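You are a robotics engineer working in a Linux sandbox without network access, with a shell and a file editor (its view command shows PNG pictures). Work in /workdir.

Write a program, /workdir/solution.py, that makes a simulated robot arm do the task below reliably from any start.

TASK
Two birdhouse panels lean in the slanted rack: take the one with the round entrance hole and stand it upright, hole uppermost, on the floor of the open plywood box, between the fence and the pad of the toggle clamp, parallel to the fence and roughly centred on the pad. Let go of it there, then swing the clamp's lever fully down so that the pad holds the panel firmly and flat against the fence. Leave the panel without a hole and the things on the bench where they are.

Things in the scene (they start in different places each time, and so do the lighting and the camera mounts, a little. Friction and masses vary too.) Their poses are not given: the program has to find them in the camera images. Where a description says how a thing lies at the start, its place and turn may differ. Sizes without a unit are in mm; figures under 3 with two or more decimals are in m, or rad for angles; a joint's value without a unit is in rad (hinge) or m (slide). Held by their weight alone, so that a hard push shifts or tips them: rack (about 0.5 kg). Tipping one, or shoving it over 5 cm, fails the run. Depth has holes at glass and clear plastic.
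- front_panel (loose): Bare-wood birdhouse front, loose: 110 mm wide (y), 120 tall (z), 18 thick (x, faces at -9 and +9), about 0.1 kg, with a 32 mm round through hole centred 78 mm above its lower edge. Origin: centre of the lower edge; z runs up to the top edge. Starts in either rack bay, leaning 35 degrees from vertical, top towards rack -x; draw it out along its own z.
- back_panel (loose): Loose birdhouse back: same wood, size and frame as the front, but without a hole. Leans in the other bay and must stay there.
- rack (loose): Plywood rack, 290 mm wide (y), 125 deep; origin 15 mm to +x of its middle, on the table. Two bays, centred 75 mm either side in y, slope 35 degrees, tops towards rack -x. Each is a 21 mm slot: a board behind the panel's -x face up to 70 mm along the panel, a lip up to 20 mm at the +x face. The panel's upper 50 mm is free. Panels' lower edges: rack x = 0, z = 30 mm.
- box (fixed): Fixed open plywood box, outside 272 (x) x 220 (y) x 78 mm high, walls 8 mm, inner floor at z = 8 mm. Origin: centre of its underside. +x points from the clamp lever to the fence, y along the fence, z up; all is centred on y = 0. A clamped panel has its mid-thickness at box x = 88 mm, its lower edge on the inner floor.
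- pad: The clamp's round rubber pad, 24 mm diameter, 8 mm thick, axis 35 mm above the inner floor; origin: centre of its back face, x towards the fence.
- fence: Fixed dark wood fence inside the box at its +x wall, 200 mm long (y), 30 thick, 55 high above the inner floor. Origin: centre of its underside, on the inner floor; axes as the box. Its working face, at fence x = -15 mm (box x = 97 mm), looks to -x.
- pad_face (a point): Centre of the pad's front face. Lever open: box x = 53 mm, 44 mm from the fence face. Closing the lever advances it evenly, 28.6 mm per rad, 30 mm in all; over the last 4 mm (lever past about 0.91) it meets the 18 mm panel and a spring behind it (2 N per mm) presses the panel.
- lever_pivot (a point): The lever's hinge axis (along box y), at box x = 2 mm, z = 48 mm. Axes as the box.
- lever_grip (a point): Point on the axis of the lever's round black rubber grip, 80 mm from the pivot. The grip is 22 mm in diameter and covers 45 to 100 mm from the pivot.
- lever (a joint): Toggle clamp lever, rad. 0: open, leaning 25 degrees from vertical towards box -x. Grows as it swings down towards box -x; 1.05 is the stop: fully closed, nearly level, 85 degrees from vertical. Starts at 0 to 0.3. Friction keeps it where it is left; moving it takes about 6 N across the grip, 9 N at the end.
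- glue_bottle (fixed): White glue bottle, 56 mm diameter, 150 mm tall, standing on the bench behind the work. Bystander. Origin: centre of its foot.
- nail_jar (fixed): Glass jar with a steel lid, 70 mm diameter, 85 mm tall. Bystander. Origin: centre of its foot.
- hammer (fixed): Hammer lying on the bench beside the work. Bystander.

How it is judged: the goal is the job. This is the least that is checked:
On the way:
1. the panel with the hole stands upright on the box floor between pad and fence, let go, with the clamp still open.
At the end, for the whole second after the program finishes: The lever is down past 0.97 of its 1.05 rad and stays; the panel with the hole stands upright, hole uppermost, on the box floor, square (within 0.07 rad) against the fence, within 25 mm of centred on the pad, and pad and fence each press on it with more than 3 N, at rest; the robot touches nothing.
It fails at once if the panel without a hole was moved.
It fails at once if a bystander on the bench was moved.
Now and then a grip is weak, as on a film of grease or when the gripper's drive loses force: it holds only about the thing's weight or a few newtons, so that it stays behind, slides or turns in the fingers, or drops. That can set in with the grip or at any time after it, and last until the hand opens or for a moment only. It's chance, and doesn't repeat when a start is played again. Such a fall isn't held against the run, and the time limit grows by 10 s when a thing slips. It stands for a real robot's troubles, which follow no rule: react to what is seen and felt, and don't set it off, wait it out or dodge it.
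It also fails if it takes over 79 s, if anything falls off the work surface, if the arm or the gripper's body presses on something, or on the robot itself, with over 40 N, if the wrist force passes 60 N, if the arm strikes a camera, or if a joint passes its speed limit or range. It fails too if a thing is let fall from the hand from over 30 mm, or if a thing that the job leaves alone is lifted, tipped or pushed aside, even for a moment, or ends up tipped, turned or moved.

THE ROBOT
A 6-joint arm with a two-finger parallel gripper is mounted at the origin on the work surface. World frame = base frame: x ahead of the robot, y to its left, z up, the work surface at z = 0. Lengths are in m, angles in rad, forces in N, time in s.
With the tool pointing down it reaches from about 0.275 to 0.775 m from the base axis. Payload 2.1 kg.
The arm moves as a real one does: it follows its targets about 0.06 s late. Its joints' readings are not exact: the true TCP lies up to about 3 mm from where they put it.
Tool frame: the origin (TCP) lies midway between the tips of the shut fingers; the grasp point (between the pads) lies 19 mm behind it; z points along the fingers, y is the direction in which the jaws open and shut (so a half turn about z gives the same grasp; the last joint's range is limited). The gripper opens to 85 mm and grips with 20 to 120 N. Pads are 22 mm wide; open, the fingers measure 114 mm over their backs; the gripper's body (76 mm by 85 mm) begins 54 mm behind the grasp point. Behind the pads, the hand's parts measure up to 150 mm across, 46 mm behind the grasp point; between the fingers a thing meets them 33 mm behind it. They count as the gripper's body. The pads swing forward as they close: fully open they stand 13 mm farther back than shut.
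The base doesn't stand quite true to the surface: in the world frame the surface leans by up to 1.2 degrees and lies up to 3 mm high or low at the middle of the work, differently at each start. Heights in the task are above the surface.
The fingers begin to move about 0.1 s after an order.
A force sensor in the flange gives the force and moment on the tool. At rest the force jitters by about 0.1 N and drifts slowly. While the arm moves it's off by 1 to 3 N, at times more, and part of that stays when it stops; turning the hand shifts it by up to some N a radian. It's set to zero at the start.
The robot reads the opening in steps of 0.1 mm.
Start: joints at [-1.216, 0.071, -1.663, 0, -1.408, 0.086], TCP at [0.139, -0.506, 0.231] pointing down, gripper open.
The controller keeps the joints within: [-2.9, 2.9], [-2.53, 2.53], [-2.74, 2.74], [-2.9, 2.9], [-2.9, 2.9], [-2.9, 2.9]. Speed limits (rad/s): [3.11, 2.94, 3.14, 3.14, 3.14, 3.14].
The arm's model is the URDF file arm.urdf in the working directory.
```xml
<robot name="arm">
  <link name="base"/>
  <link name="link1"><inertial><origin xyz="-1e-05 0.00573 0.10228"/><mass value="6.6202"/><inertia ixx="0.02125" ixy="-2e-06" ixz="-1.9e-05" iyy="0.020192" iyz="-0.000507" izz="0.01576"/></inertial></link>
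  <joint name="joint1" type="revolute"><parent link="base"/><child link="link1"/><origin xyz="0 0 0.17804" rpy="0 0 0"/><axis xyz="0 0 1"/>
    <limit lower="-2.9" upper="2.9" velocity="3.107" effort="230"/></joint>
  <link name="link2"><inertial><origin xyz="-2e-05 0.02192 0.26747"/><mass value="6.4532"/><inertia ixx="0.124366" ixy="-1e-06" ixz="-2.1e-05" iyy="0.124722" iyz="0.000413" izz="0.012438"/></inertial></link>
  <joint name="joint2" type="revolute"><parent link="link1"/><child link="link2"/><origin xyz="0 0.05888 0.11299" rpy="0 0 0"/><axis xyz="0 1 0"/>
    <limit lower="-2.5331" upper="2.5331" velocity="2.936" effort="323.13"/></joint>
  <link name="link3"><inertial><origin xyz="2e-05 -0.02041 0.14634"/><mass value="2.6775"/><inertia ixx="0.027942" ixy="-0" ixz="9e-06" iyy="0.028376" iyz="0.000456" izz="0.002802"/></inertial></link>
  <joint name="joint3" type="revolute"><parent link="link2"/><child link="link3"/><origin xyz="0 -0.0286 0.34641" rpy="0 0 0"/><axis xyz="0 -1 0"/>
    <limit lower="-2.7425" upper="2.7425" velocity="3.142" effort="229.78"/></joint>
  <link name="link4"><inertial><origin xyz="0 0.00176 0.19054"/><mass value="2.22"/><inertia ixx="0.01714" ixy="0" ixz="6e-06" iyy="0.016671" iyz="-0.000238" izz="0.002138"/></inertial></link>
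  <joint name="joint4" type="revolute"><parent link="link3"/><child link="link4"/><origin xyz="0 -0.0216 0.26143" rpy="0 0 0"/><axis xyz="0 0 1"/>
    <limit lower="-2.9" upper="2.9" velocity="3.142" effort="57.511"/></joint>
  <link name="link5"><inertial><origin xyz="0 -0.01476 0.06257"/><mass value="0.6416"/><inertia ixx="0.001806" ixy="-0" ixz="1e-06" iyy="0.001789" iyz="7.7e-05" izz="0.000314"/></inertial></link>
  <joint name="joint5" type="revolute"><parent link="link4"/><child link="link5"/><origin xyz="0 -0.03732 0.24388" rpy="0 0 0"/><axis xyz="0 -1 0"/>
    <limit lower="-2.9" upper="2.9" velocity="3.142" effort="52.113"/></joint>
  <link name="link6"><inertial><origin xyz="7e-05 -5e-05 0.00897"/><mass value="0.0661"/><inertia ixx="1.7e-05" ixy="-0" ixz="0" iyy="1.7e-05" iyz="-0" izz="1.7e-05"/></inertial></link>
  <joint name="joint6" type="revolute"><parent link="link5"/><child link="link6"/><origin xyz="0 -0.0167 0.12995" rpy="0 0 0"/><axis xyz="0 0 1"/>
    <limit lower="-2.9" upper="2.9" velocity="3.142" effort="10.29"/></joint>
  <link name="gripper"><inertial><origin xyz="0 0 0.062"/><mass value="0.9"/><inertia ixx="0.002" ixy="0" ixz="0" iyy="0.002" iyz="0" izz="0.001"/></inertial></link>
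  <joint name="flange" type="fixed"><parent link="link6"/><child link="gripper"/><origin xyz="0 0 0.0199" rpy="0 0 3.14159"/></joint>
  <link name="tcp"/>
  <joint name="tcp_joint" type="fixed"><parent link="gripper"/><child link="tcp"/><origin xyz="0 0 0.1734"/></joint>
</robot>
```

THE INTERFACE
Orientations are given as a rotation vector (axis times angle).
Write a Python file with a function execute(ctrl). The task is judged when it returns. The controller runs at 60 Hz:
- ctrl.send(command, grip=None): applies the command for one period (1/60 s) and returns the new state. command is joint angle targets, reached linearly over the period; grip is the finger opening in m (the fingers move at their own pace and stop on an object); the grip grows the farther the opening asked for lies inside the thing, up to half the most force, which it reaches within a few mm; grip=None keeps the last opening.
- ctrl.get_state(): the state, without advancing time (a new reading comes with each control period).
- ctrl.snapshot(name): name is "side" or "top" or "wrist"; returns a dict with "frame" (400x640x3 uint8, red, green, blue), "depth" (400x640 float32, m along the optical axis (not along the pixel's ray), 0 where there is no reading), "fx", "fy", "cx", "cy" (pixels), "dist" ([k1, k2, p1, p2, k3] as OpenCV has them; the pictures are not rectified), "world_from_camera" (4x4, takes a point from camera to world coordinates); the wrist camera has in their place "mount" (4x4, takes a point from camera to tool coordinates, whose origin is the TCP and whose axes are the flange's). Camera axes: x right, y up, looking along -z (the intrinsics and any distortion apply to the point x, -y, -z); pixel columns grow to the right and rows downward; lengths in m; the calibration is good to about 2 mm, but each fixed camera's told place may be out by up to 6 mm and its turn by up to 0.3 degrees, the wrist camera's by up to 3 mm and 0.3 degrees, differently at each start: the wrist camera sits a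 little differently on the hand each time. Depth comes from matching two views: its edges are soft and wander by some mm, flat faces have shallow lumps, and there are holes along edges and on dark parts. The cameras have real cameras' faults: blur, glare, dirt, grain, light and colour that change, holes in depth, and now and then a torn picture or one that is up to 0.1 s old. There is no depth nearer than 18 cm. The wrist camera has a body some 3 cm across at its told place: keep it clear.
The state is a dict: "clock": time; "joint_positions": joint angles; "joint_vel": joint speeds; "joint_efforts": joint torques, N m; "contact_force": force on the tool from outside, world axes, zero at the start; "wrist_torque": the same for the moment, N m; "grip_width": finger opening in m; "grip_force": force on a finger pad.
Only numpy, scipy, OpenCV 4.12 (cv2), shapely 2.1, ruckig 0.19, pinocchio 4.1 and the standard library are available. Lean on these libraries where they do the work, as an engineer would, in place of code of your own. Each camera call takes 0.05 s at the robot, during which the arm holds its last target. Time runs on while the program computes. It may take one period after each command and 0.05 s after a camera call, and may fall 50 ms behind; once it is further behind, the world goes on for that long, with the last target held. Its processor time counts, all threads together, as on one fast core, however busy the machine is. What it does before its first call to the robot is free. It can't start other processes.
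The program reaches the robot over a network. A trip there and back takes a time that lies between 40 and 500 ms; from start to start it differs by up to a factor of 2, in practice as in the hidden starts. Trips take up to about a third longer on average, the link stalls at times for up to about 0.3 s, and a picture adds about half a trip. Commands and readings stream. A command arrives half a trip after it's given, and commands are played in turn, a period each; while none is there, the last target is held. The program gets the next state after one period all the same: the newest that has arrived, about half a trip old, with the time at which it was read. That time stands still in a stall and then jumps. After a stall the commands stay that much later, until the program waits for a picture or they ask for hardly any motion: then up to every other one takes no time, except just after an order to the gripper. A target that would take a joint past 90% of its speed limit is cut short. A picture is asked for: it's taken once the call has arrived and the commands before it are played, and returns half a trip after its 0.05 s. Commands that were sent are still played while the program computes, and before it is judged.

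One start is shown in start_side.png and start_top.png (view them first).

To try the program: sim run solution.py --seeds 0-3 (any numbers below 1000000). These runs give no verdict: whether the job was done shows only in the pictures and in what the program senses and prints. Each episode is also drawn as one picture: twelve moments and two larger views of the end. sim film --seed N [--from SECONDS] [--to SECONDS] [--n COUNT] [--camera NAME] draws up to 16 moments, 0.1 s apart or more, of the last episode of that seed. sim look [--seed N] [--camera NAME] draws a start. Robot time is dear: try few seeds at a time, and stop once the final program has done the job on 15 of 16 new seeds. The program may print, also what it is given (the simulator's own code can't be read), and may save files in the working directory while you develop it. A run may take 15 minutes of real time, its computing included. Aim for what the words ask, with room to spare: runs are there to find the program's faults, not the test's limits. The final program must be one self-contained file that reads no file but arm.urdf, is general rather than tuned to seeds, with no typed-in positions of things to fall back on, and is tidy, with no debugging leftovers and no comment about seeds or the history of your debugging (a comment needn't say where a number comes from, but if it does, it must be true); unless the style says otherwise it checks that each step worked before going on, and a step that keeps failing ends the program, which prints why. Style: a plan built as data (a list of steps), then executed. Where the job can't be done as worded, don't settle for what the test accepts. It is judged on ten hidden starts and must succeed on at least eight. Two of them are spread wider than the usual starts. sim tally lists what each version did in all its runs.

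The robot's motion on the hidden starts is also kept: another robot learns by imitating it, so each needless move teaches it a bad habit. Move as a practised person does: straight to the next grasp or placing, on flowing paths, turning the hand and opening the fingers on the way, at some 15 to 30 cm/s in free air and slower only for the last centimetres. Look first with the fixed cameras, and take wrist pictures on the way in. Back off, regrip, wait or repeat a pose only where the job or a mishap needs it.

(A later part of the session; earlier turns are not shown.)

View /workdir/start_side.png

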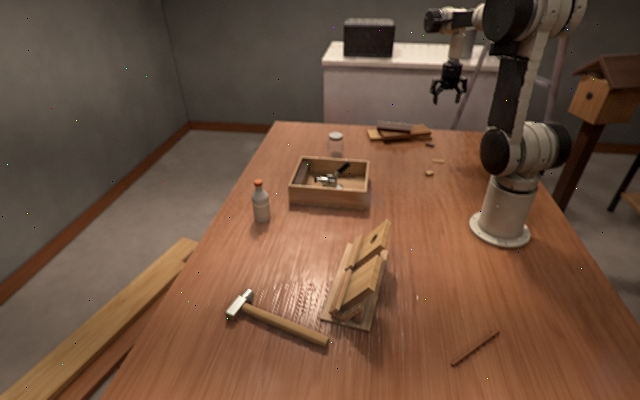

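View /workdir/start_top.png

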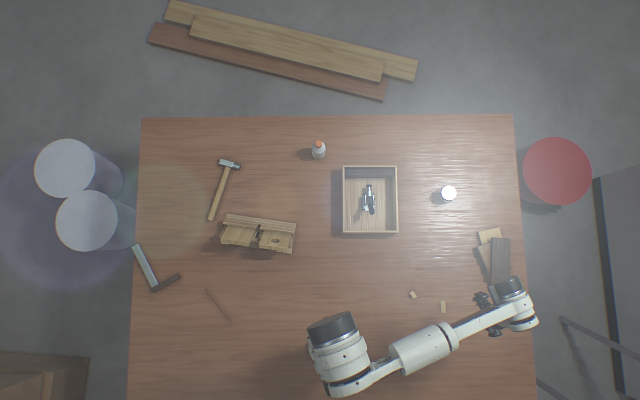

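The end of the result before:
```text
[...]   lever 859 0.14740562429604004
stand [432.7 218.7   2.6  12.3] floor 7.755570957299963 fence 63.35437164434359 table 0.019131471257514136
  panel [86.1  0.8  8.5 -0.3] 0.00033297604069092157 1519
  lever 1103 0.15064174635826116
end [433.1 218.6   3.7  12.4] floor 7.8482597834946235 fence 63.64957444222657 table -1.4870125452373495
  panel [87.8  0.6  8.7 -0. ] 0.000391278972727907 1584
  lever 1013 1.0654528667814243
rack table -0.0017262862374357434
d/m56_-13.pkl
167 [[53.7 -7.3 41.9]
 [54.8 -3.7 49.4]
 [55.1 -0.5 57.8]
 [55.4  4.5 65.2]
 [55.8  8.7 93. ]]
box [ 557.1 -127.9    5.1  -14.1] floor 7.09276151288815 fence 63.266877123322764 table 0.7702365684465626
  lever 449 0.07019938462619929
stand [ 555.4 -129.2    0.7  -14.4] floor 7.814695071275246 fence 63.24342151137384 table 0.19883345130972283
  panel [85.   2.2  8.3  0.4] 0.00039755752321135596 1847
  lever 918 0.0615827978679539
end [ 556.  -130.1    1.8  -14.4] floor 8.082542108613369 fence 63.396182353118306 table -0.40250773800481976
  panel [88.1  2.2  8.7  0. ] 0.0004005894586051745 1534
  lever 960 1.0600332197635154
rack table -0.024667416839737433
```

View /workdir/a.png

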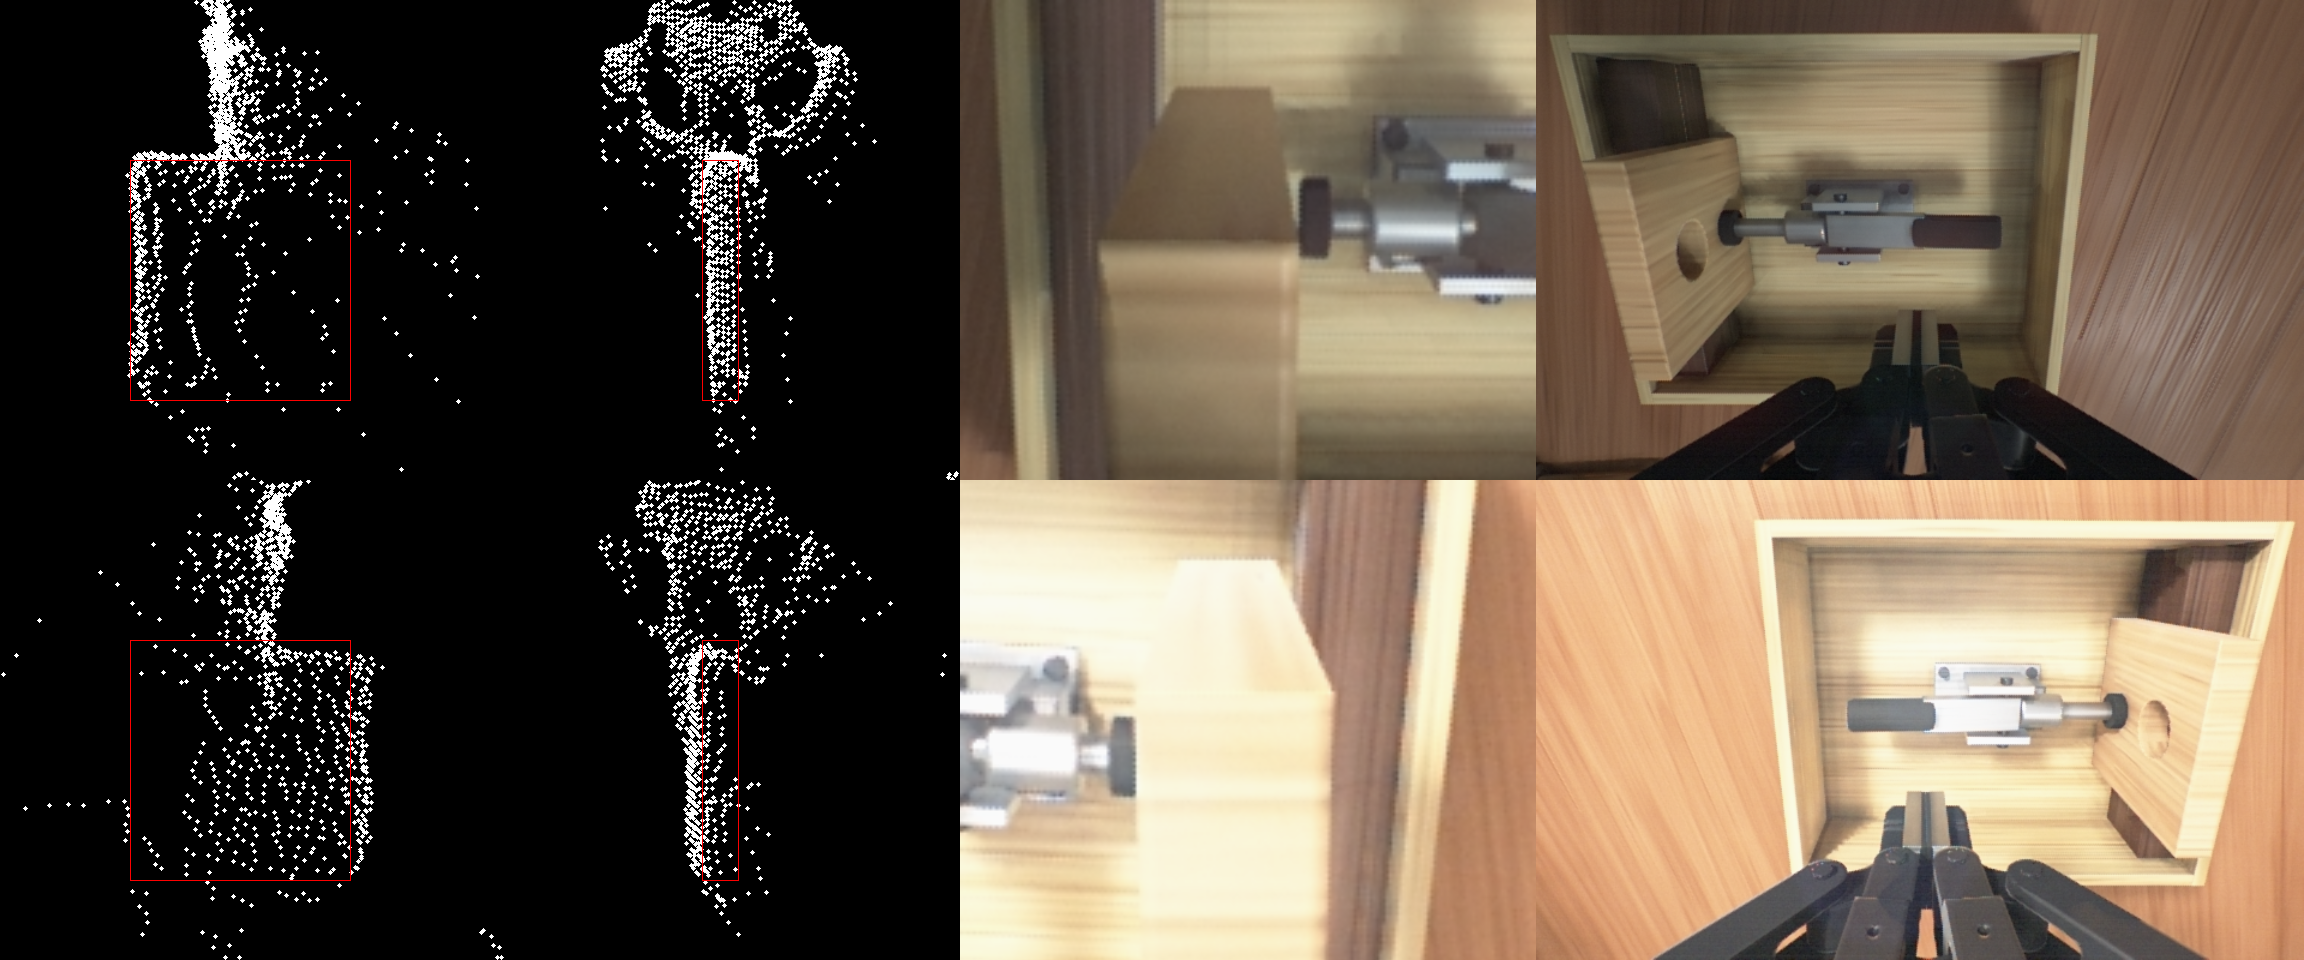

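```bash
cd /workdir; cat > solution.py <<'E'
"""Take the birdhouse front out of the rack, stand it at the fence and close the clamp.

The job is the list PLAN near the end of this file. Lengths are in m and angles
in rad. Poses are 4x4 matrices, in the world frame unless said otherwise.
"""
from collections import Counter, deque, namedtuple

import cv2
import numpy as np
import pinocchio as pin
from scipy.ndimage import convolve1d, gaussian_filter1d
from scipy.optimize import least_squares
from scipy.spatial.transform import Rotation, Slerp

cv2.setNumThreads(1)


class StepFailed(Exception):
    """A step's check did not pass. `resume` overrides where the plan goes on."""

    def __init__(self, reason, resume=None):
        super().__init__(reason)
        self.resume = resume


# ------------------------------------------------------------------ geometry

def pose(xyz=(0, 0, 0), rotvec=(0, 0, 0)):
    T = np.eye(4)
    T[:3, :3] = pin.exp3(np.asarray(rotvec, float))
    T[:3, 3] = xyz
    return T


def inv(T):
    return np.linalg.inv(T)


def to_world(T, points):
    return points @ T[:3, :3].T + T[:3, 3]


def to_local(T, points):
    return (points - T[:3, 3]) @ T[:3, :3]


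def block(x, y, z, frame=np.eye(4)):
    """A cuboid, given by its extents in `frame`, as (centre pose, half sizes)."""
    low, high = np.array([x, y, z]).T
    return frame @ pose((low + high) / 2), (high - low) / 2


def distance(model, points):
    """Signed distance of points from a model, which is a list of blocks."""
    nearest = np.full(len(points), np.inf)
    for centre, half in model:
        d = np.abs(to_local(centre, points)) - half
        outside = np.linalg.norm(np.maximum(d, 0), axis=1)
        nearest = np.minimum(nearest, outside + np.minimum(d.max(axis=1), 0))
    return nearest


PANEL_EXTENTS = ((-0.009, 0.009), (-0.055, 0.055), (0, 0.120))
PANEL = [block(*PANEL_EXTENTS)]
HOLE_HEIGHT = 0.078
BAYS = [pose((0, y, 0.030), (0, -np.radians(35), 0)) for y in (-0.075, 0.075)]
RACK = [block(*PANEL_EXTENTS, frame=bay) for bay in BAYS]
BOX_FLOOR = 0.008
BOX = [block((-0.136, 0.136), (-0.110, 0.110), (0, BOX_FLOOR)),
       block((0.097, 0.128), (-0.100, 0.100), (0, 0.063)),
       block((-0.136, -0.128), (-0.110, 0.110), (0, 0.078)),
       block((0.128, 0.136), (-0.110, 0.110), (0, 0.078)),
       block((-0.136, 0.136), (-0.110, -0.102), (0, 0.078)),
       block((-0.136, 0.136), (0.102, 0.110), (0, 0.078))]
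CLAMPED_X = 0.088
LEVER_PIVOT = np.array([0.002, 0, 0.048])
LEVER_OPEN = np.radians(25)
LEVER_STOP = 1.05
LEVER_RADIUS = 0.011

# The tool pointing along -z of a frame with its jaws along x: both half turns.
HAND_TURNS = [pose(rotvec=np.pi * np.array([1, s, 0]) / np.sqrt(2)) for s in (-1, 1)]
GRASP_HEIGHT = 0.080            # of the TCP above the panel's lower edge
SLOT = pose((CLAMPED_X - 0.003, 0, BOX_FLOOR))   # where the panel is set down, box frame
CARRY_HEIGHT = 0.165            # of the panel's lower edge above the bench
HOVER_HEIGHT = 0.110            # of the panel's lower edge above the box floor

OPEN, AJAR, SQUEEZE, SHUT = 0.085, 0.048, 0.010, 0.0
FAST, BRISK, NEAR, CREEP = 0.28, 0.20, 0.09, 0.009


# ---------------------------------------------------------------- perception

View = namedtuple("View", "points eye")


def pixel_rays(shot, pixels):
    """Rays of unit depth through pixels, in the camera's frame."""
    K = np.array([[shot["fx"], 0, shot["cx"]], [0, shot["fy"], shot["cy"]], [0, 0, 1]])
    n = cv2.undistortPoints(np.float32(pixels)[:, None], K, np.array(shot["dist"]))[:, 0]
    return np.c_[n[:, 0], -n[:, 1], -np.ones(len(n))]


def unproject(shot, camera, stride=1):
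    rows, cols = (stride * i for i in np.nonzero(shot["depth"][::stride, ::stride] > 0))
    if len(rows) == 0:
        raise StepFailed("the picture has no depth")
    points = pixel_rays(shot, np.c_[cols, rows]) * shot["depth"][rows, cols, None]
    return View(to_world(camera, points), camera[:3, 3])


def thin(points, count):
    return points[::max(1, len(points) // count)]


def find_bench(points):
    """The frame of the work surface, which leans a little against the world's."""
    near = (np.abs(points[:, 2]) < 0.03) & (np.hypot(*points[:, :2].T) < 0.8) & (points[:, 0] > 0.15)
    p = thin(points[near], 3000)
    if len(p) < 500:
        raise StepFailed("the bench is not in view")
    A = np.c_[p[:, :2], np.ones(len(p))]
    a, b, c = least_squares(lambda x: A @ x - p[:, 2], np.zeros(3), jac=lambda x: A,
                            loss="cauchy", f_scale=0.003).x
    return pose((0, 0, c), (b, -a, 0))


MAP_ORIGIN, MAP_SHAPE, CELL = np.array([0.10, -0.75]), (140, 250), 0.006
MAP_CEILING = 0.17
TEMPLATE_RADIUS = 29


def height_map(points):
    """Highest point in each cell of the bench; points are in the bench's frame."""
    cells = np.round((points[:, :2] - MAP_ORIGIN) / CELL).astype(int)
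    keep = ((cells >= 0) & (cells < MAP_SHAPE)).all(axis=1) & (points[:, 2] < MAP_CEILING)
    heights = np.zeros(MAP_SHAPE, np.float32)
    np.maximum.at(heights, tuple(cells[keep].T), points[keep, 2])
    return heights


def make_templates(model):
    """Height maps of a model at every turn, as (yaw, heights, weights)."""
    axis = np.arange(-3 * TEMPLATE_RADIUS - 1, 3 * TEMPLATE_RADIUS + 2) * CELL / 3
    x, y = np.meshgrid(axis, axis, indexing="ij")
    fine = np.zeros(x.shape, np.float32)
    for z in np.arange(0.003, MAP_CEILING, 0.005):
        inside = distance(model, np.c_[x.ravel(), y.ravel(), np.full(x.size, z)]) <= 0.001
        fine[inside.reshape(x.shape)] = z
    fine = cv2.dilate(fine, np.ones((3, 3)))
    middle = (len(axis) - 1) / 2
    templates = []
    for degrees in range(-180, 180, 6):
        turn = cv2.getRotationMatrix2D((middle, middle), degrees, 1)
        heights = cv2.warpAffine(fine, turn, fine.shape, flags=cv2.INTER_NEAREST)[1::3, 1::3].copy()
        weights = np.float32(heights > 0) / np.sum(heights ** 2)
        templates.append((np.radians(degrees), heights, weights))
    return templates


def match_templates(heights, templates):
    """The best pose on the bench and its squared error, which is 1 on a bare bench."""
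    found = []
    for yaw, template, weights in templates:
        error = (1 + cv2.matchTemplate(heights ** 2, weights, cv2.TM_CCORR)
                 - 2 * cv2.matchTemplate(heights, template * weights, cv2.TM_CCORR))
        least, _, (col, row), _ = cv2.minMaxLoc(error)
        xy = MAP_ORIGIN + (np.array([row, col]) + TEMPLATE_RADIUS) * CELL
        found.append((pose((*xy, 0), (0, 0, yaw)), least))
    return min(found, key=lambda f: f[1])


Fit = namedtuple("Fit", "pose error count")
LEVEL, FREE, IN_PLANE = [0, 1, 2, 5], [0, 1, 2, 3, 4, 5], [0, 1, 2, 3]


def fit_model(model, start, points, freedoms, gates=(0.020, 0.010, 0.005)):
    """Pull a model onto the points near it.

    `freedoms` picks from the shifts (0-2) and turns (3-5) about the model's own axes.
    """
    def motion(x):
        twist = np.zeros(6)
        twist[freedoms] = x
        return pose(twist[:3], 10 * twist[3:])

    points = points[np.linalg.norm(points - start[:3, 3], axis=1) < 0.22]
    fitted = start
    for gate in gates:
        near = to_local(fitted, points)
        near = near[distance(model, near) < gate]
        if len(near) < 30:
            return Fit(fitted, np.inf, len(near))
        sample = thin(near, 600)
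        result = least_squares(lambda x: distance(model, to_local(motion(x), sample)),
                               np.zeros(len(freedoms)), loss="cauchy", f_scale=gate / 3,
                               x_scale=0.003, max_nfev=8, ftol=1e-3)
        fitted = fitted @ motion(result.x)
    return Fit(fitted, np.median(np.abs(result.fun)), len(near))


def above(frame, points, height):
    return points[to_local(frame, points)[:, 2] > height]


def require_sharp(fit, what, count):
    """The pose of a fit to wrist-camera points, if the fit can be trusted."""
    if fit.count < count or fit.error > 0.0012:
        raise StepFailed(f"the {what} was not seen clearly")
    return fit.pose


def hole_score(panel, view):
    """Near 1 if the camera sees into a hole in this panel, near -1 if it sees wood there."""
    points, eye = to_local(panel, view.points), to_local(panel, view.eye)
    side = np.sign(eye[0])
    behind = PANEL_EXTENTS[0][1] - side * points[:, 0]
    points, behind = points[behind > -0.003], behind[behind > -0.003]
    crossing = points + (eye - points) * (behind / (side * (eye[0] - points[:, 0])))[:, None]
    behind = behind[np.hypot(crossing[:, 1], crossing[:, 2] - HOLE_HEIGHT) < 0.012]
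    return np.sum(np.where(behind > 0.003, 1, -1)) / (len(behind) + 10)


def lever_angle(box, points):
    """The lever's angle from the points along the top of its grip, or None."""
    p = to_local(box, points) - LEVER_PIVOT
    reach = np.hypot(p[:, 0], p[:, 2])
    on_grip = (np.abs(p[:, 1]) < 0.006) & (reach > 0.05) & (reach < 0.095) & (p[:, 0] < 0) & (p[:, 2] > 0)
    if on_grip.sum() < 15:
        return None
    angles = np.arctan2(-p[on_grip, 0], p[on_grip, 2]) + np.arcsin(LEVER_RADIUS / reach[on_grip])
    return np.median(angles) - LEVER_OPEN


def finger_offset(shot, opening):
    """How far along tool y the wrist camera sees the middle of the open jaws (0 if unclear)."""
    mount, grey = np.array(shot["mount"]), shot["frame"].mean(axis=2)
    tips = []
    for side in (-1, 1):
        x, y, z = to_local(mount, np.array([0, side * opening / 2, -0.017]))
        col, row = round(shot["cx"] - shot["fx"] * x / z), round(shot["cy"] + shot["fy"] * y / z)
        cols = col - int(np.sign(x)) * np.arange(-18, 19)      # from the dark finger inwards
        strip = grey[row - 8:row + 9, cols]
        profile = np.minimum(strip, np.median(strip[:, :5]) + 35).mean(axis=0)
        edge = cols[np.argmax(gaussian_filter1d(profile, 1.0, order=1))]
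        tips.append(to_world(mount, -z * pixel_rays(shot, [(edge, row)]))[0, 1])
    offset = np.mean(tips)
    return offset if abs(tips[1] - tips[0] - opening) < 0.004 and abs(offset) < 0.005 else 0.0


# -------------------------------------------------------------------- motion

PERIOD = 1 / 60
JOINT_LIMITS = np.array([2.9, 2.53, 2.74, 2.9, 2.9, 2.9]) - 0.03
JOINT_SPEED, TURN_SPEED = 1.7, 1.2
MAX_LEAD = 0.003                # of the target over the measured TCP while pressing on something


class Robot:
    """Smooth tool paths, the gripper and the cameras. A path is a list of legs (pose, speed)."""

    def __init__(self, ctrl):
        self.ctrl = ctrl
        self.model = pin.buildModelFromUrdf("arm.urdf")
        self.data = self.model.createData()
        self.tcp = self.model.getFrameId("tcp")
        self.state = ctrl.get_state()
        self.target = np.array(self.state["joint_positions"])
        self.forces = deque([self.state["contact_force"]], maxlen=24)
        self.camera_shift = None

    def forward(self, q):
        pin.framesForwardKinematics(self.model, self.data, q)
        return self.data.oMf[self.tcp].homogeneous

    def inverse(self, goal, q):
        goal = pin.SE3(goal)
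        for _ in range(20):
            error = pin.log6(pin.SE3(self.forward(q)).actInv(goal)).vector
            if error @ error < 1e-9:
                return q
            J = pin.computeFrameJacobian(self.model, self.data, q, self.tcp)
            q = q + np.linalg.solve(J.T @ J + 1e-6 * np.eye(6), J.T @ error)
        return None

    def hand(self):
        """The measured tool pose."""
        return self.forward(np.array(self.state["joint_positions"]))

    def solve(self, legs, spacing=0.015):
        """Times and joint angles along straight legs, or None if they are out of reach."""
        times, nodes = [0.0], [self.target]
        start = self.forward(self.target)
        for goal, speed in legs:
            ends = Rotation.from_matrix([start[:3, :3], goal[:3, :3]])
            length = np.linalg.norm(goal[:3, 3] - start[:3, 3])
            angle = (ends[0].inv() * ends[1]).magnitude()
            count = int(max(length, angle / 4) / spacing) + 1
            duration = max(length / speed, angle / TURN_SPEED, 1e-4) / count
            shares = np.arange(1, count + 1) / count
            for share, rotation in zip(shares, Slerp([0, 1], ends)(shares).as_matrix()):
                node = start + share * (goal - start)
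                node[:3, :3] = rotation
                q = self.inverse(node, nodes[-1])
                if q is None or (np.abs(q) > JOINT_LIMITS).any():
                    return None
                times.append(times[-1] + max(duration, np.abs(q - nodes[-1]).max() / JOINT_SPEED))
                nodes.append(q)
            start = goal
        return np.array(times), np.array(nodes)

    def reaches(self, legs):
        return self.solve(legs, spacing=0.04) is not None

    def trajectory(self, legs, blend):
        """Joint targets for each period; speeds and corners are smoothed over `blend` seconds."""
        solution = self.solve(legs)
        if solution is None:
            raise StepFailed("the path is out of the arm's reach")
        times, nodes = solution
        ticks = np.arange(-blend / 2 + PERIOD, times[-1] + blend / 2 + PERIOD, PERIOD)
        targets = np.column_stack([np.interp(ticks, times, joint) for joint in nodes.T])
        window = np.hanning(2 * round(blend / PERIOD / 2) + 1)
        return convolve1d(targets, window / window.sum(), axis=0, mode="nearest")

    def send(self, target, grip=None):
        self.target = target
        self.state = self.ctrl.send(target, grip)
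        self.forces.append(self.state["contact_force"])

    def move(self, legs, grip=None, stop_if=None, blend=0.5):
        """Follow a path. Returns False if `stop_if` broke it off."""
        targets = self.trajectory(legs, blend)
        for i, target in enumerate(targets):
            self.send(target, grip)
            if stop_if and stop_if():
                ticks = np.arange(len(targets))
                for tick in i + np.cumsum(np.linspace(1, 0, 12)):
                    self.send(np.array([np.interp(tick, ticks, joint) for joint in targets.T]))
                return False
        return True

    def press(self, legs, up, zone, rise, jam):
        """Follow a path that ends in a slow push down, until something pushes back along `up`.

        In the last `zone` metres of height that is a force `rise` over the level on entering
        them; earlier it is `jam` over the level at the start. Returns "touched", "jammed" or
        "free". Within the zone the target waits for the readings, which limits the force.
        """
        def height(T):
            return (T[:3, 3] - legs[-1][0][:3, 3]) @ up

        targets = deque(self.trajectory(legs, blend=0.35))
        level, in_zone = np.median(self.forces, axis=0) @ up, False
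        overtime = 0
        while overtime < 20:
            waiting = in_zone and height(self.hand()) - height(self.forward(self.target)) > MAX_LEAD
            if waiting or not targets:
                overtime += 0.1 if targets else 1
                self.send(self.target)
            else:
                self.send(targets.popleft())
            force = np.mean(list(self.forces)[-2:], axis=0) @ up
            if force - level > (rise if in_zone else jam):
                return "touched" if in_zone else "jammed"
            if not in_zone and height(self.hand()) < zone:
                level, in_zone = np.median(list(self.forces)[-10:], axis=0) @ up, True
        return "jammed" if targets else "free"

    def ease_off(self, grip=None):
        """Take the target back to where the arm is, which unloads a contact."""
        for target in np.linspace(self.target, self.state["joint_positions"], 7)[1:]:
            self.send(target, grip)

    def wait_for(self, condition, seconds, grip=None):
        for _ in range(round(seconds / PERIOD)):
            self.send(self.target, grip)
            if condition():
                return True
        return False

    def holding(self):
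        """Whether the opening is about the panel's thickness."""
        return 0.0145 < self.state["grip_width"] < 0.022

    def look(self, camera):
        shot = self.ctrl.snapshot(camera)
        return unproject(shot, np.array(shot["world_from_camera"]))

    def look_from_wrist(self, stride=2):
        self.wait_for(lambda: np.abs(self.state["joint_positions"] - self.target).max() < 0.005
                      and np.abs(self.state["joint_vel"]).max() < 0.05, 0.7)
        shot = self.ctrl.snapshot("wrist")
        self.state = self.ctrl.get_state()
        if self.camera_shift is None:
            self.camera_shift = pose((0, -finger_offset(shot, self.state["grip_width"]), 0))
        return unproject(shot, self.hand() @ self.camera_shift @ np.array(shot["mount"]), stride)


# --------------------------------------------------------------------- steps

class Job:
    """The robot and what is known of the scene so far."""

    def __init__(self, ctrl):
        self.box_templates = make_templates(BOX)
        self.rack_templates = make_templates(RACK)
        self.robot = Robot(ctrl)
        self.bench = self.box = self.rack = None
        self.turn = None        # the one of HAND_TURNS in use
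        self.panel = None       # the front panel's pose when last seen at rest
        self.held = None        # the tool's pose in the frame of the held panel
        self.slack = None       # how far off the floor may be met when setting down

    @property
    def up(self):
        return self.bench[:3, 2]

    def hand_over(self, frame, x, y, z):
        return frame @ pose((x, y, z)) @ self.turn

    def rack_view(self):
        return self.hand_over(self.rack, -0.035, 0, 0.245)

    def hand_in_slot(self, height):
        return self.box @ SLOT @ pose((0, 0, height)) @ self.held

    def lever_push(self, angle):
        """The shut fingertips' pose against the top of the lever's grip at this angle."""
        lever = pose(LEVER_PIVOT, (0, -LEVER_OPEN - angle, 0))
        x, _, z = to_world(lever, np.array([LEVER_RADIUS, 0, 0.080]))
        return self.hand_over(self.box, x + 0.008, 0, z)

    def refine_box(self, view):
        fit = fit_model(BOX, self.box, thin(above(self.box, view.points, 0.02), 6000), LEVEL)
        self.box = require_sharp(fit, "box", 800)


def grasp_pose(turn, roll=0.0):
    """The tool in the panel's frame; `roll` swings the wrist aside in the panel's plane."""
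    pivot = pose((0, 0, GRASP_HEIGHT + 0.019 + 0.025 * abs(roll)), (roll, 0, 0))
    return pivot @ pose((0, 0, -0.019)) @ turn


def survey(job):
    """Find the bench, the box and the rack with the fixed cameras."""
    top, side = job.robot.look("top"), job.robot.look("side")
    top_bench, job.bench = find_bench(top.points), find_bench(side.points)
    heights = height_map(np.vstack([to_local(top_bench, top.points), to_local(job.bench, side.points)]))
    box, box_error = match_templates(heights, job.box_templates)
    rack, rack_error = match_templates(heights, job.rack_templates)
    if box_error > 0.75 or rack_error > 0.15:
        raise StepFailed("the box and the rack were not both found")
    job.box, job.rack = job.bench @ box, job.bench @ rack

    def wrist_twist(turn):
        stops = [job.rack @ pose((0, 0, 0.245)), job.box @ pose((0, 0, 0.245))]
        solution = job.robot.solve([(stop @ turn, FAST) for stop in stops], spacing=0.06)
        return np.inf if solution is None else np.abs(solution[1][:, 5]).max()

    job.turn = min(HAND_TURNS, key=wrist_twist)


def choose_panel(job):
    """Look at the rack on the way in and tell the panels apart."""
    job.robot.move([(job.rack_view(), FAST)], OPEN)
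    view = job.robot.look_from_wrist()
    fit = fit_model(RACK, job.rack, thin(above(job.rack, view.points, 0.065), 4000), LEVEL)
    job.rack = require_sharp(fit, "rack", 800)
    (plain, _), (holed, bay) = sorted((hole_score(job.rack @ b, view), i) for i, b in enumerate(BAYS))
    if holed < 0 or holed - plain < 0.7:
        raise StepFailed("the panels could not be told apart")
    panel = job.rack @ BAYS[bay]
    fit = fit_model(PANEL, panel, above(panel, view.points, 0.03), FREE, gates=(0.008, 0.004))
    job.panel = require_sharp(fit, "front panel", 400)


def grasp(job):
    """Come in along the panel and close on its top edge."""
    robot = job.robot
    for stand_off, roll in ((0.065, 0), (0.05, 0), (0.05, 0.2), (0.05, -0.2), (0.05, 0.4), (0.05, -0.4)):
        job.held = grasp_pose(job.turn, roll)
        legs = [(job.panel @ pose((0, 0, height)) @ job.held, speed)
                for height, speed in ((stand_off, BRISK), (0.025, 0.14), (0, NEAR))]
        if robot.reaches(legs):
            break
    level = np.median(robot.forces, axis=0)
    if not robot.move(legs, AJAR, stop_if=lambda: np.linalg.norm(robot.state["contact_force"] - level) > 20):
        raise StepFailed("the hand met something on its way to the panel")
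    robot.wait_for(lambda: robot.state["grip_width"] < 0.0185, 1.2, SQUEEZE)
    robot.wait_for(lambda: robot.state["grip_force"] > 15, 0.15)
    if not robot.holding():
        raise StepFailed("the fingers did not close on the panel")


def carry(job):
    """Draw the panel out along itself and bring it upright over the slot."""
    robot = job.robot
    hover = job.box @ SLOT @ pose((0, 0, HOVER_HEIGHT))
    for draw in (0.065, 0.05, 0.04):
        drawn = job.panel @ pose((0, 0, draw))
        start, end = to_local(job.bench, np.array([drawn[:3, 3], hover[:3, 3]]))
        legs = [(job.panel @ pose((0, 0, 0.02)) @ job.held, NEAR), (drawn @ job.held, 0.15)]
        if np.linalg.norm(end[:2] - start[:2]) > 0.1:
            leaning = Slerp([0, 1], Rotation.from_matrix([drawn[:3, :3], hover[:3, :3]]))
            for way, righted, speed in ((0.04, 0.45, BRISK), (0.75, 1, FAST)):
                x, y, _ = start + way * (end - start)
                via = pose(to_world(job.bench, np.array([x, y, CARRY_HEIGHT])), leaning(righted).as_rotvec())
                legs.append((via @ job.held, speed))
        legs.append((hover @ job.held, BRISK))
        if robot.reaches(legs):
            break
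    if not robot.move(legs, stop_if=lambda: not robot.holding()):
        raise StepFailed("the panel slipped out of the fingers")


def hangs_as_grasped(job, view):
    """Whether the lower end of the panel's narrow side is where the grasp put it."""
    p = to_local(job.robot.hand() @ inv(job.held), view.points)
    p = p[(np.abs(p[:, 0]) < 0.007) & (np.abs(p[:, 1]) < 0.09) & (p[:, 2] > -0.04) & (p[:, 2] < 0.06)]
    return (len(p) > 30 and abs(np.median(np.abs(p[:, 1])) - 0.055) < 0.005
            and np.percentile(p[:, 2], 20) > 0.002)


def measure_hold(job):
    """The tool's pose in the frame of a panel that has moved in the fingers, by the side camera."""
    hand, points = job.robot.hand(), job.robot.look("side").points
    seen_box = fit_model(BOX, job.box, above(job.box, points, 0.02), LEVEL).pose
    points = above(job.box, points + job.box[:3, 3] - seen_box[:3, 3], 0.085)
    x, y, z = to_local(hand, points).T
    fingers = (np.abs(x) < 0.025) & (z < 0.005) | (np.abs(x) < 0.045) & (z < -0.045)
    points = points[(np.abs(x) < 0.13) & (np.abs(y) < 0.018) & (z > -0.08) & (z < 0.14) & ~fingers]
    fits = [fit_model(PANEL, hand @ inv(grasp_pose(job.turn, roll)) @ pose((0, 0, -0.012)), points, IN_PLANE)
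            for roll in (-0.5, -0.25, 0, 0.25, 0.5)]
    best = min(fits, key=lambda fit: np.minimum(np.abs(distance(PANEL, to_local(fit.pose, points))), 0.006).sum())
    if best.count < 100:
        raise StepFailed("the panel was not seen in the hand")
    held = inv(best.pose) @ hand
    held[0, 3] = 0              # the jaws keep the panel in their middle plane
    return held


def aim(job):
    """Measure the box from close by and check how the panel hangs."""
    robot = job.robot
    view = robot.look_from_wrist(stride=1)
    if not robot.holding():
        raise StepFailed("the panel slipped out of the fingers", resume="find panel again")
    job.refine_box(view)
    job.slack = 0.006
    if not hangs_as_grasped(job, view):
        job.held, job.slack = measure_hold(job), 0.012


def set_down(job):
    """Lower the panel beside the fence until the floor carries it."""
    robot = job.robot
    lowest = to_local(job.box @ SLOT, (robot.hand() @ inv(job.held))[:3, 3])[2]
    legs = [(job.hand_in_slot(height), speed) for height, speed in
            ((max(lowest - 0.03, 0.075), 0.15), (0.03, 0.15), (job.slack + 0.002, 0.06), (-job.slack, CREEP))]
    outcome = robot.press(legs, job.up, zone=2 * job.slack + 0.001, rise=3.5, jam=10)
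    if outcome == "jammed":
        robot.move([(job.hand_in_slot(HOVER_HEIGHT), 0.15)], blend=0.25)
        raise StepFailed("the panel met something above the floor")


def let_go(job):
    """Open the fingers and rise off the panel towards the lever."""
    robot = job.robot
    robot.ease_off(AJAR)
    if not robot.wait_for(lambda: robot.state["grip_width"] > 0.022, 1.5):
        raise StepFailed("the fingers did not open")
    robot.move([(job.hand_in_slot(0.06), 0.17), (job.hand_over(job.box, 0.035, 0, 0.18), BRISK)])


def see_panel_in_box(job, view):
    """The standing panel's pose in the box's frame."""
    points = above(job.box, view.points, 0.085)
    points = points[to_local(job.box, points)[:, 0] > 0.03]
    return inv(job.box) @ require_sharp(fit_model(PANEL, job.box @ SLOT, points, FREE), "standing panel", 200)


def check_standing(job):
    """See that the panel stands upright between pad and fence."""
    view = job.robot.look_from_wrist()
    job.refine_box(view)
    panel = see_panel_in_box(job, view)
    x, y, z = panel[:3, 3]
    if (abs(x - SLOT[0, 3]) > 0.012 or abs(y) > 0.017 or abs(z - BOX_FLOOR) > 0.006
            or np.linalg.norm(pin.log3(panel[:3, :3])) > 0.12):
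        raise StepFailed("the panel does not stand true in the slot", resume="find panel again")


def close_clamp(job):
    """Push the lever round its arc with the shut fingertips, down to its stop."""
    robot = job.robot
    arc = [(job.lever_push(angle), NEAR) for angle in np.linspace(-0.05, 0.9, 10)]
    legs = [(job.lever_push(-0.15), 0.13), *arc, (job.lever_push(LEVER_STOP - 0.07), 0.05),
            (job.lever_push(LEVER_STOP + 0.11), CREEP)]
    robot.send(robot.target, SHUT)
    outcome = robot.press(legs, job.up, zone=0.013, rise=5.5, jam=22)
    x = to_local(job.box, robot.hand()[:3, 3])[0]
    robot.move([(job.hand_over(job.box, x + 0.03, 0, 0.175), BRISK)], blend=0.35)
    if outcome == "jammed":
        raise StepFailed("the lever jammed before its stop")


def check_clamped(job):
    """See that the lever is down and the panel lies flat against the fence."""
    view = job.robot.look_from_wrist()
    job.refine_box(view)
    angle, panel = lever_angle(job.box, view.points), see_panel_in_box(job, view)
    if angle is None:
        raise StepFailed("the lever was not seen")
    if angle < LEVER_STOP - 0.045:
        raise StepFailed(f"the lever stands at {angle:.2f} rad", resume="close clamp")
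    tilt = np.linalg.norm(pin.log3(panel[:3, :3]))
    if abs(panel[0, 3] - CLAMPED_X) > 0.004 or abs(panel[1, 3]) > 0.025 or tilt > 0.06:
        raise StepFailed("the panel is not clamped flat against the fence")
    print(f"Clamped: lever {angle:.2f} rad, panel {1000 * panel[1, 3]:+.0f} mm off the pad, tilt {tilt:.3f} rad")


def find_panel_again(job):
    raise StepFailed("not yet")


# ---------------------------------------------------------------------- plan

Step = namedtuple("Step", "name action then on_failure")

PLAN = [
    Step("survey", survey, then="choose panel", on_failure="survey"),
    Step("choose panel", choose_panel, then="grasp", on_failure="choose panel"),
    Step("grasp", grasp, then="carry", on_failure="find panel again"),
    Step("carry", carry, then="aim", on_failure="find panel again"),
    Step("aim", aim, then="set down", on_failure="aim"),
    Step("set down", set_down, then="let go", on_failure="aim"),
    Step("let go", let_go, then="check standing", on_failure="let go"),
    Step("check standing", check_standing, then="close clamp", on_failure="check standing"),
    Step("close clamp", close_clamp, then="check clamped", on_failure="check clamped"),
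    Step("check clamped", check_clamped, then=None, on_failure="check clamped"),
    Step("find panel again", find_panel_again, then="grasp", on_failure="find panel again"),
]
MAX_FAILURES = 3


def execute(ctrl):
    job = Job(ctrl)
    steps = {step.name: step for step in PLAN}
    failures = Counter()
    step = PLAN[0]
    while step:
        try:
            step.action(job)
            step = steps.get(step.then)
        except StepFailed as failure:
            failures[step.name] += 1
            print(f"Step '{step.name}' failed: {failure}")
            if failures[step.name] >= MAX_FAILURES:
                print(f"Giving up: '{step.name}' failed {MAX_FAILURES} times.")
                return
            step = steps[failure.resume or step.on_failure]
E
cat > hook.txt <<'E'

import pickle, os, time
_exec=execute
class _C:
    def __init__(s,c): s.c=c; s.log=[]; s.shots=[]; s.tag=''
    def get_state(s): return s.c.get_state()
    def send(s,q,g=None):
        st=s.c.send(q,g); s.log.append((s.tag,np.array(q),g,st)); return st
    def snapshot(s,n):
        x=s.c.snapshot(n); s.shots.append((s.tag,n,x,s.c.get_state())); return x
def execute(ctrl):
    c=_C(ctrl); J={}; T=[]
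    def wrap(st):
        def f(job):
            c.tag=st.name; J['j']=job; T.append('%s@%.1f'%(st.name,job.robot.state['clock'])); st.action(job)
        return st._replace(action=f)
    PLAN[:]=[wrap(s) for s in PLAN]
    g=globals(); N=[]
    def spy(name,fmt):
        o=g[name]
        def f(*a,**k):
            r=o(*a,**k); N.append(fmt(r,a)); return r
        g[name]=f
    spy('finger_offset',lambda r,a:'fing %.1f'%(r*1000))
    spy('match_templates',lambda r,a:'tm %.2f (%.2f %.2f %.0f)'%(r[1],r[0][0,3],r[0][1,3],np.degrees(np.arctan2(r[0][1,0],r[0][0,0]))))
    spy('hole_score',lambda r,a:'hole %.2f'%r)
    spy('require_sharp',lambda r,a:'%s %.1f/%d'%(a[1][:5],a[0].error*1000,a[0].count))
    spy('hangs_as_grasped',lambda r,a:'hangs %s'%r)
    spy('measure_hold',lambda r,a:'held %s %.2f'%((r[:3,3]*1000).round(),np.arctan2(r[1,2],-r[2,2])))
    spy('see_panel_in_box',lambda r,a:'inbox %s'%(r[:3,3]*1000).round(1))
    op=Robot.press
    def pr(s,*a,**k):
        r=op(s,*a,**k); N.append('%s z=%.1f'%(r,1000*to_local(J['j'].box,s.hand()[:3,3])[2])); return r
    Robot.press=pr
    if 'inject' in g: g['inject'](c,J)
    try: _exec(c)
    finally:
        j=J['j']; print(' '.join(T)); print(' | '.join(N))
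        gf=[s['grip_force'] for t,q,_,s in c.log if t in('carry','aim','set down')]
        if gf: print('grip min %.0f'%min(gf))
        name='r%d_%d'%(time.time()%100000,os.getpid()); print(name)
        pickle.dump(dict(log=c.log,shots=c.shots,box=j.box,rack=j.rack,bench=j.bench,panel=j.panel,held=j.held,turn=j.turn),open('/workdir/d/%s.pkl'%name,'wb'))
E
cat solution.py hook.txt > dev.py; sim run dev.py --seeds 2-7
```

```text
seed 2: ran (21.71 s, 0.38 s of it while the program computed)
  peaks (forces smoothed over 0.04 s; joint_speed as a share of its limit): {'wrist_N': 28.57, 'joint_speed': 0.49}
  printed:
    Clamped: lever 1.06 rad, panel +1 mm off the pad, tilt 0.010 rad
    survey@0.0 choose panel@0.0 grasp@5.0 carry@7.3 aim@10.6 set down@11.2 let go@13.7 check standing@15.2 close clamp@15.7 check clamped@19.6
    tm 0.40 (0.53 -0.12 -12) | tm 0.01 (0.57 0.26 6) | fing 0.2 | rack 0.4/5404 | hole -0.88 | hole 0.91 | front 0.4/3375 | box 0.5/6150 | hangs True | touched z=86.5 | box 0.4/8469 | stand 0.4/1277 | inbox [87.8  1.4  8.2] | touched z=66.1 | box 0.5/3790 | stand 0.4/2885 | inbox [88.9  1.   8.6]
    grip min 38
    r13233_7336
seed 3: ran (20.01 s, 0.33 s of it while the program computed)
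  peaks (forces smoothed over 0.04 s; joint_speed as a share of its limit): {'wrist_N': 31.55, 'joint_speed': 0.47}
  printed:
    Clamped: lever 1.07 rad, panel +1 mm off the pad, tilt 0.007 rad
    survey@0.0 choose panel@0.0 grasp@3.9 carry@6.2 aim@9.8 set down@10.2 let go@12.5 check standing@14.0 close clamp@14.3 check clamped@18.2
    tm 0.39 (0.46 0.29 0) | tm 0.02 (0.48 -0.16 6) | fing -0.4 | rack 0.4/5187 | hole 0.88 | hole -0.92 | front 0.4/2230 | box 0.4/5499 | hangs True | touched z=87.7 | box 0.5/8013 | stand 0.4/1169 | inbox [84.   0.8  7.8] | touched z=65.9 | box 0.5/3868 | stand 0.4/2924 | inbox [88.2  1.1  7.9]
    grip min 59
    r13231_7337
seed 4: ran (19.94 s, 0.38 s of it while the program computed)
  peaks (forces smoothed over 0.04 s; joint_speed as a share of its limit): {'wrist_N': 26.27, 'joint_speed': 0.47}
  printed:
    Clamped: lever 1.07 rad, panel +0 mm off the pad, tilt 0.006 rad
    survey@0.0 choose panel@0.0 grasp@4.5 carry@6.8 aim@10.0 set down@10.4 let go@12.7 check standing@14.2 close clamp@14.5 check clamped@18.1
    tm 0.38 (0.57 -0.16 -12) | tm 0.03 (0.59 0.16 6) | fing -0.2 | rack 0.4/5504 | hole -0.88 | hole 0.92 | front 0.4/3390 | box 0.5/6469 | hangs True | touched z=87.4 | box 0.5/8153 | stand 0.4/1202 | inbox [86.7  0.6  8.4] | touched z=67.5 | box 0.4/3673 | stand 0.4/2890 | inbox [88.   0.3  8.5]
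    grip min 59
    r13232_7340
seed 5: ran (19.13 s, 0.4 s of it while the program computed)
  peaks (forces smoothed over 0.04 s; joint_speed as a share of its limit): {'wrist_N': 27.65, 'joint_speed': 0.46}
  printed:
    Clamped: lever 1.07 rad, panel +1 mm off the pad, tilt 0.009 rad
    survey@0.0 choose panel@0.0 grasp@3.6 carry@5.8 aim@9.3 set down@9.7 let go@11.9 check standing@13.4 close clamp@13.7 check clamped@17.4
    tm 0.40 (0.48 0.28 -6) | tm 0.04 (0.58 -0.19 -24) | fing 0.4 | rack 0.4/5322 | hole 0.80 | hole -0.92 | front 0.4/2285 | box 0.5/6084 | hangs True | touched z=87.9 | box 0.4/7922 | stand 0.4/1165 | inbox [85.9  1.1  8.2] | touched z=67.1 | box 0.5/3641 | stand 0.4/2874 | inbox [88.3  0.8  8.2]
    grip min 58
    r13231_7338
seed 6: ran (22.07 s, 0.28 s of it while the program computed)
  peaks (forces smoothed over 0.04 s; joint_speed as a share of its limit): {'wrist_N': 36.72, 'joint_speed': 0.43}
  printed:
    Clamped: lever 1.07 rad, panel +3 mm off the pad, tilt 0.005 rad
    survey@0.0 choose panel@0.0 grasp@4.9 carry@7.2 aim@10.5 set down@11.0 let go@13.6 check standing@15.2 close clamp@15.8 check clamped@20.0
    tm 0.46 (0.50 -0.11 -6) | tm 0.02 (0.57 0.25 18) | fing 0.4 | rack 0.4/4880 | hole -0.92 | hole 0.49 | front 0.4/1899 | box 0.4/4694 | hangs True | touched z=86.5 | box 0.5/4273 | stand 0.4/1397 | inbox [86.   2.2  8. ] | touched z=63.2 | box 0.4/3573 | stand 0.4/2892 | inbox [87.9  3.   8.1]
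    grip min 58
    r13248_8299
seed 7: ran (20.62 s, 0.33 s of it while the program computed)
  peaks (forces smoothed over 0.04 s; joint_speed as a share of its limit): {'wrist_N': 30.79, 'joint_speed': 0.41}
  printed:
    Clamped: lever 1.07 rad, panel +0 mm off the pad, tilt 0.003 rad
    survey@0.0 choose panel@0.0 grasp@4.0 carry@6.2 aim@10.2 set down@10.5 let go@13.0 check standing@14.5 close clamp@14.9 check clamped@18.8
    tm 0.46 (0.42 0.32 -6) | tm 0.04 (0.62 -0.24 0) | fing -1.4 | rack 0.4/5647 | hole 0.84 | hole -0.92 | front 0.4/2345 | box 0.5/5529 | hangs True | touched z=88.3 | box 0.5/8402 | stand 0.4/1182 | inbox [85.6 -0.3  8.5] | touched z=65.1 | box 0.5/3807 | stand 0.4/2903 | inbox [88.5  0.5  8.6]
    grip min 59
    r13247_8302
seed 2 drawn, picture: /workdir/pics/film_18_2.png
seed 3 drawn, picture: /workdir/pics/film_18_3.png
seed 4 drawn, picture: /workdir/pics/film_18_4.png
seed 5 drawn, picture: /workdir/pics/film_18_5.png
seed 6 drawn, picture: /workdir/pics/film_18_6.png
seed 7 drawn, picture: /workdir/pics/film_18_7.png
6 run
```

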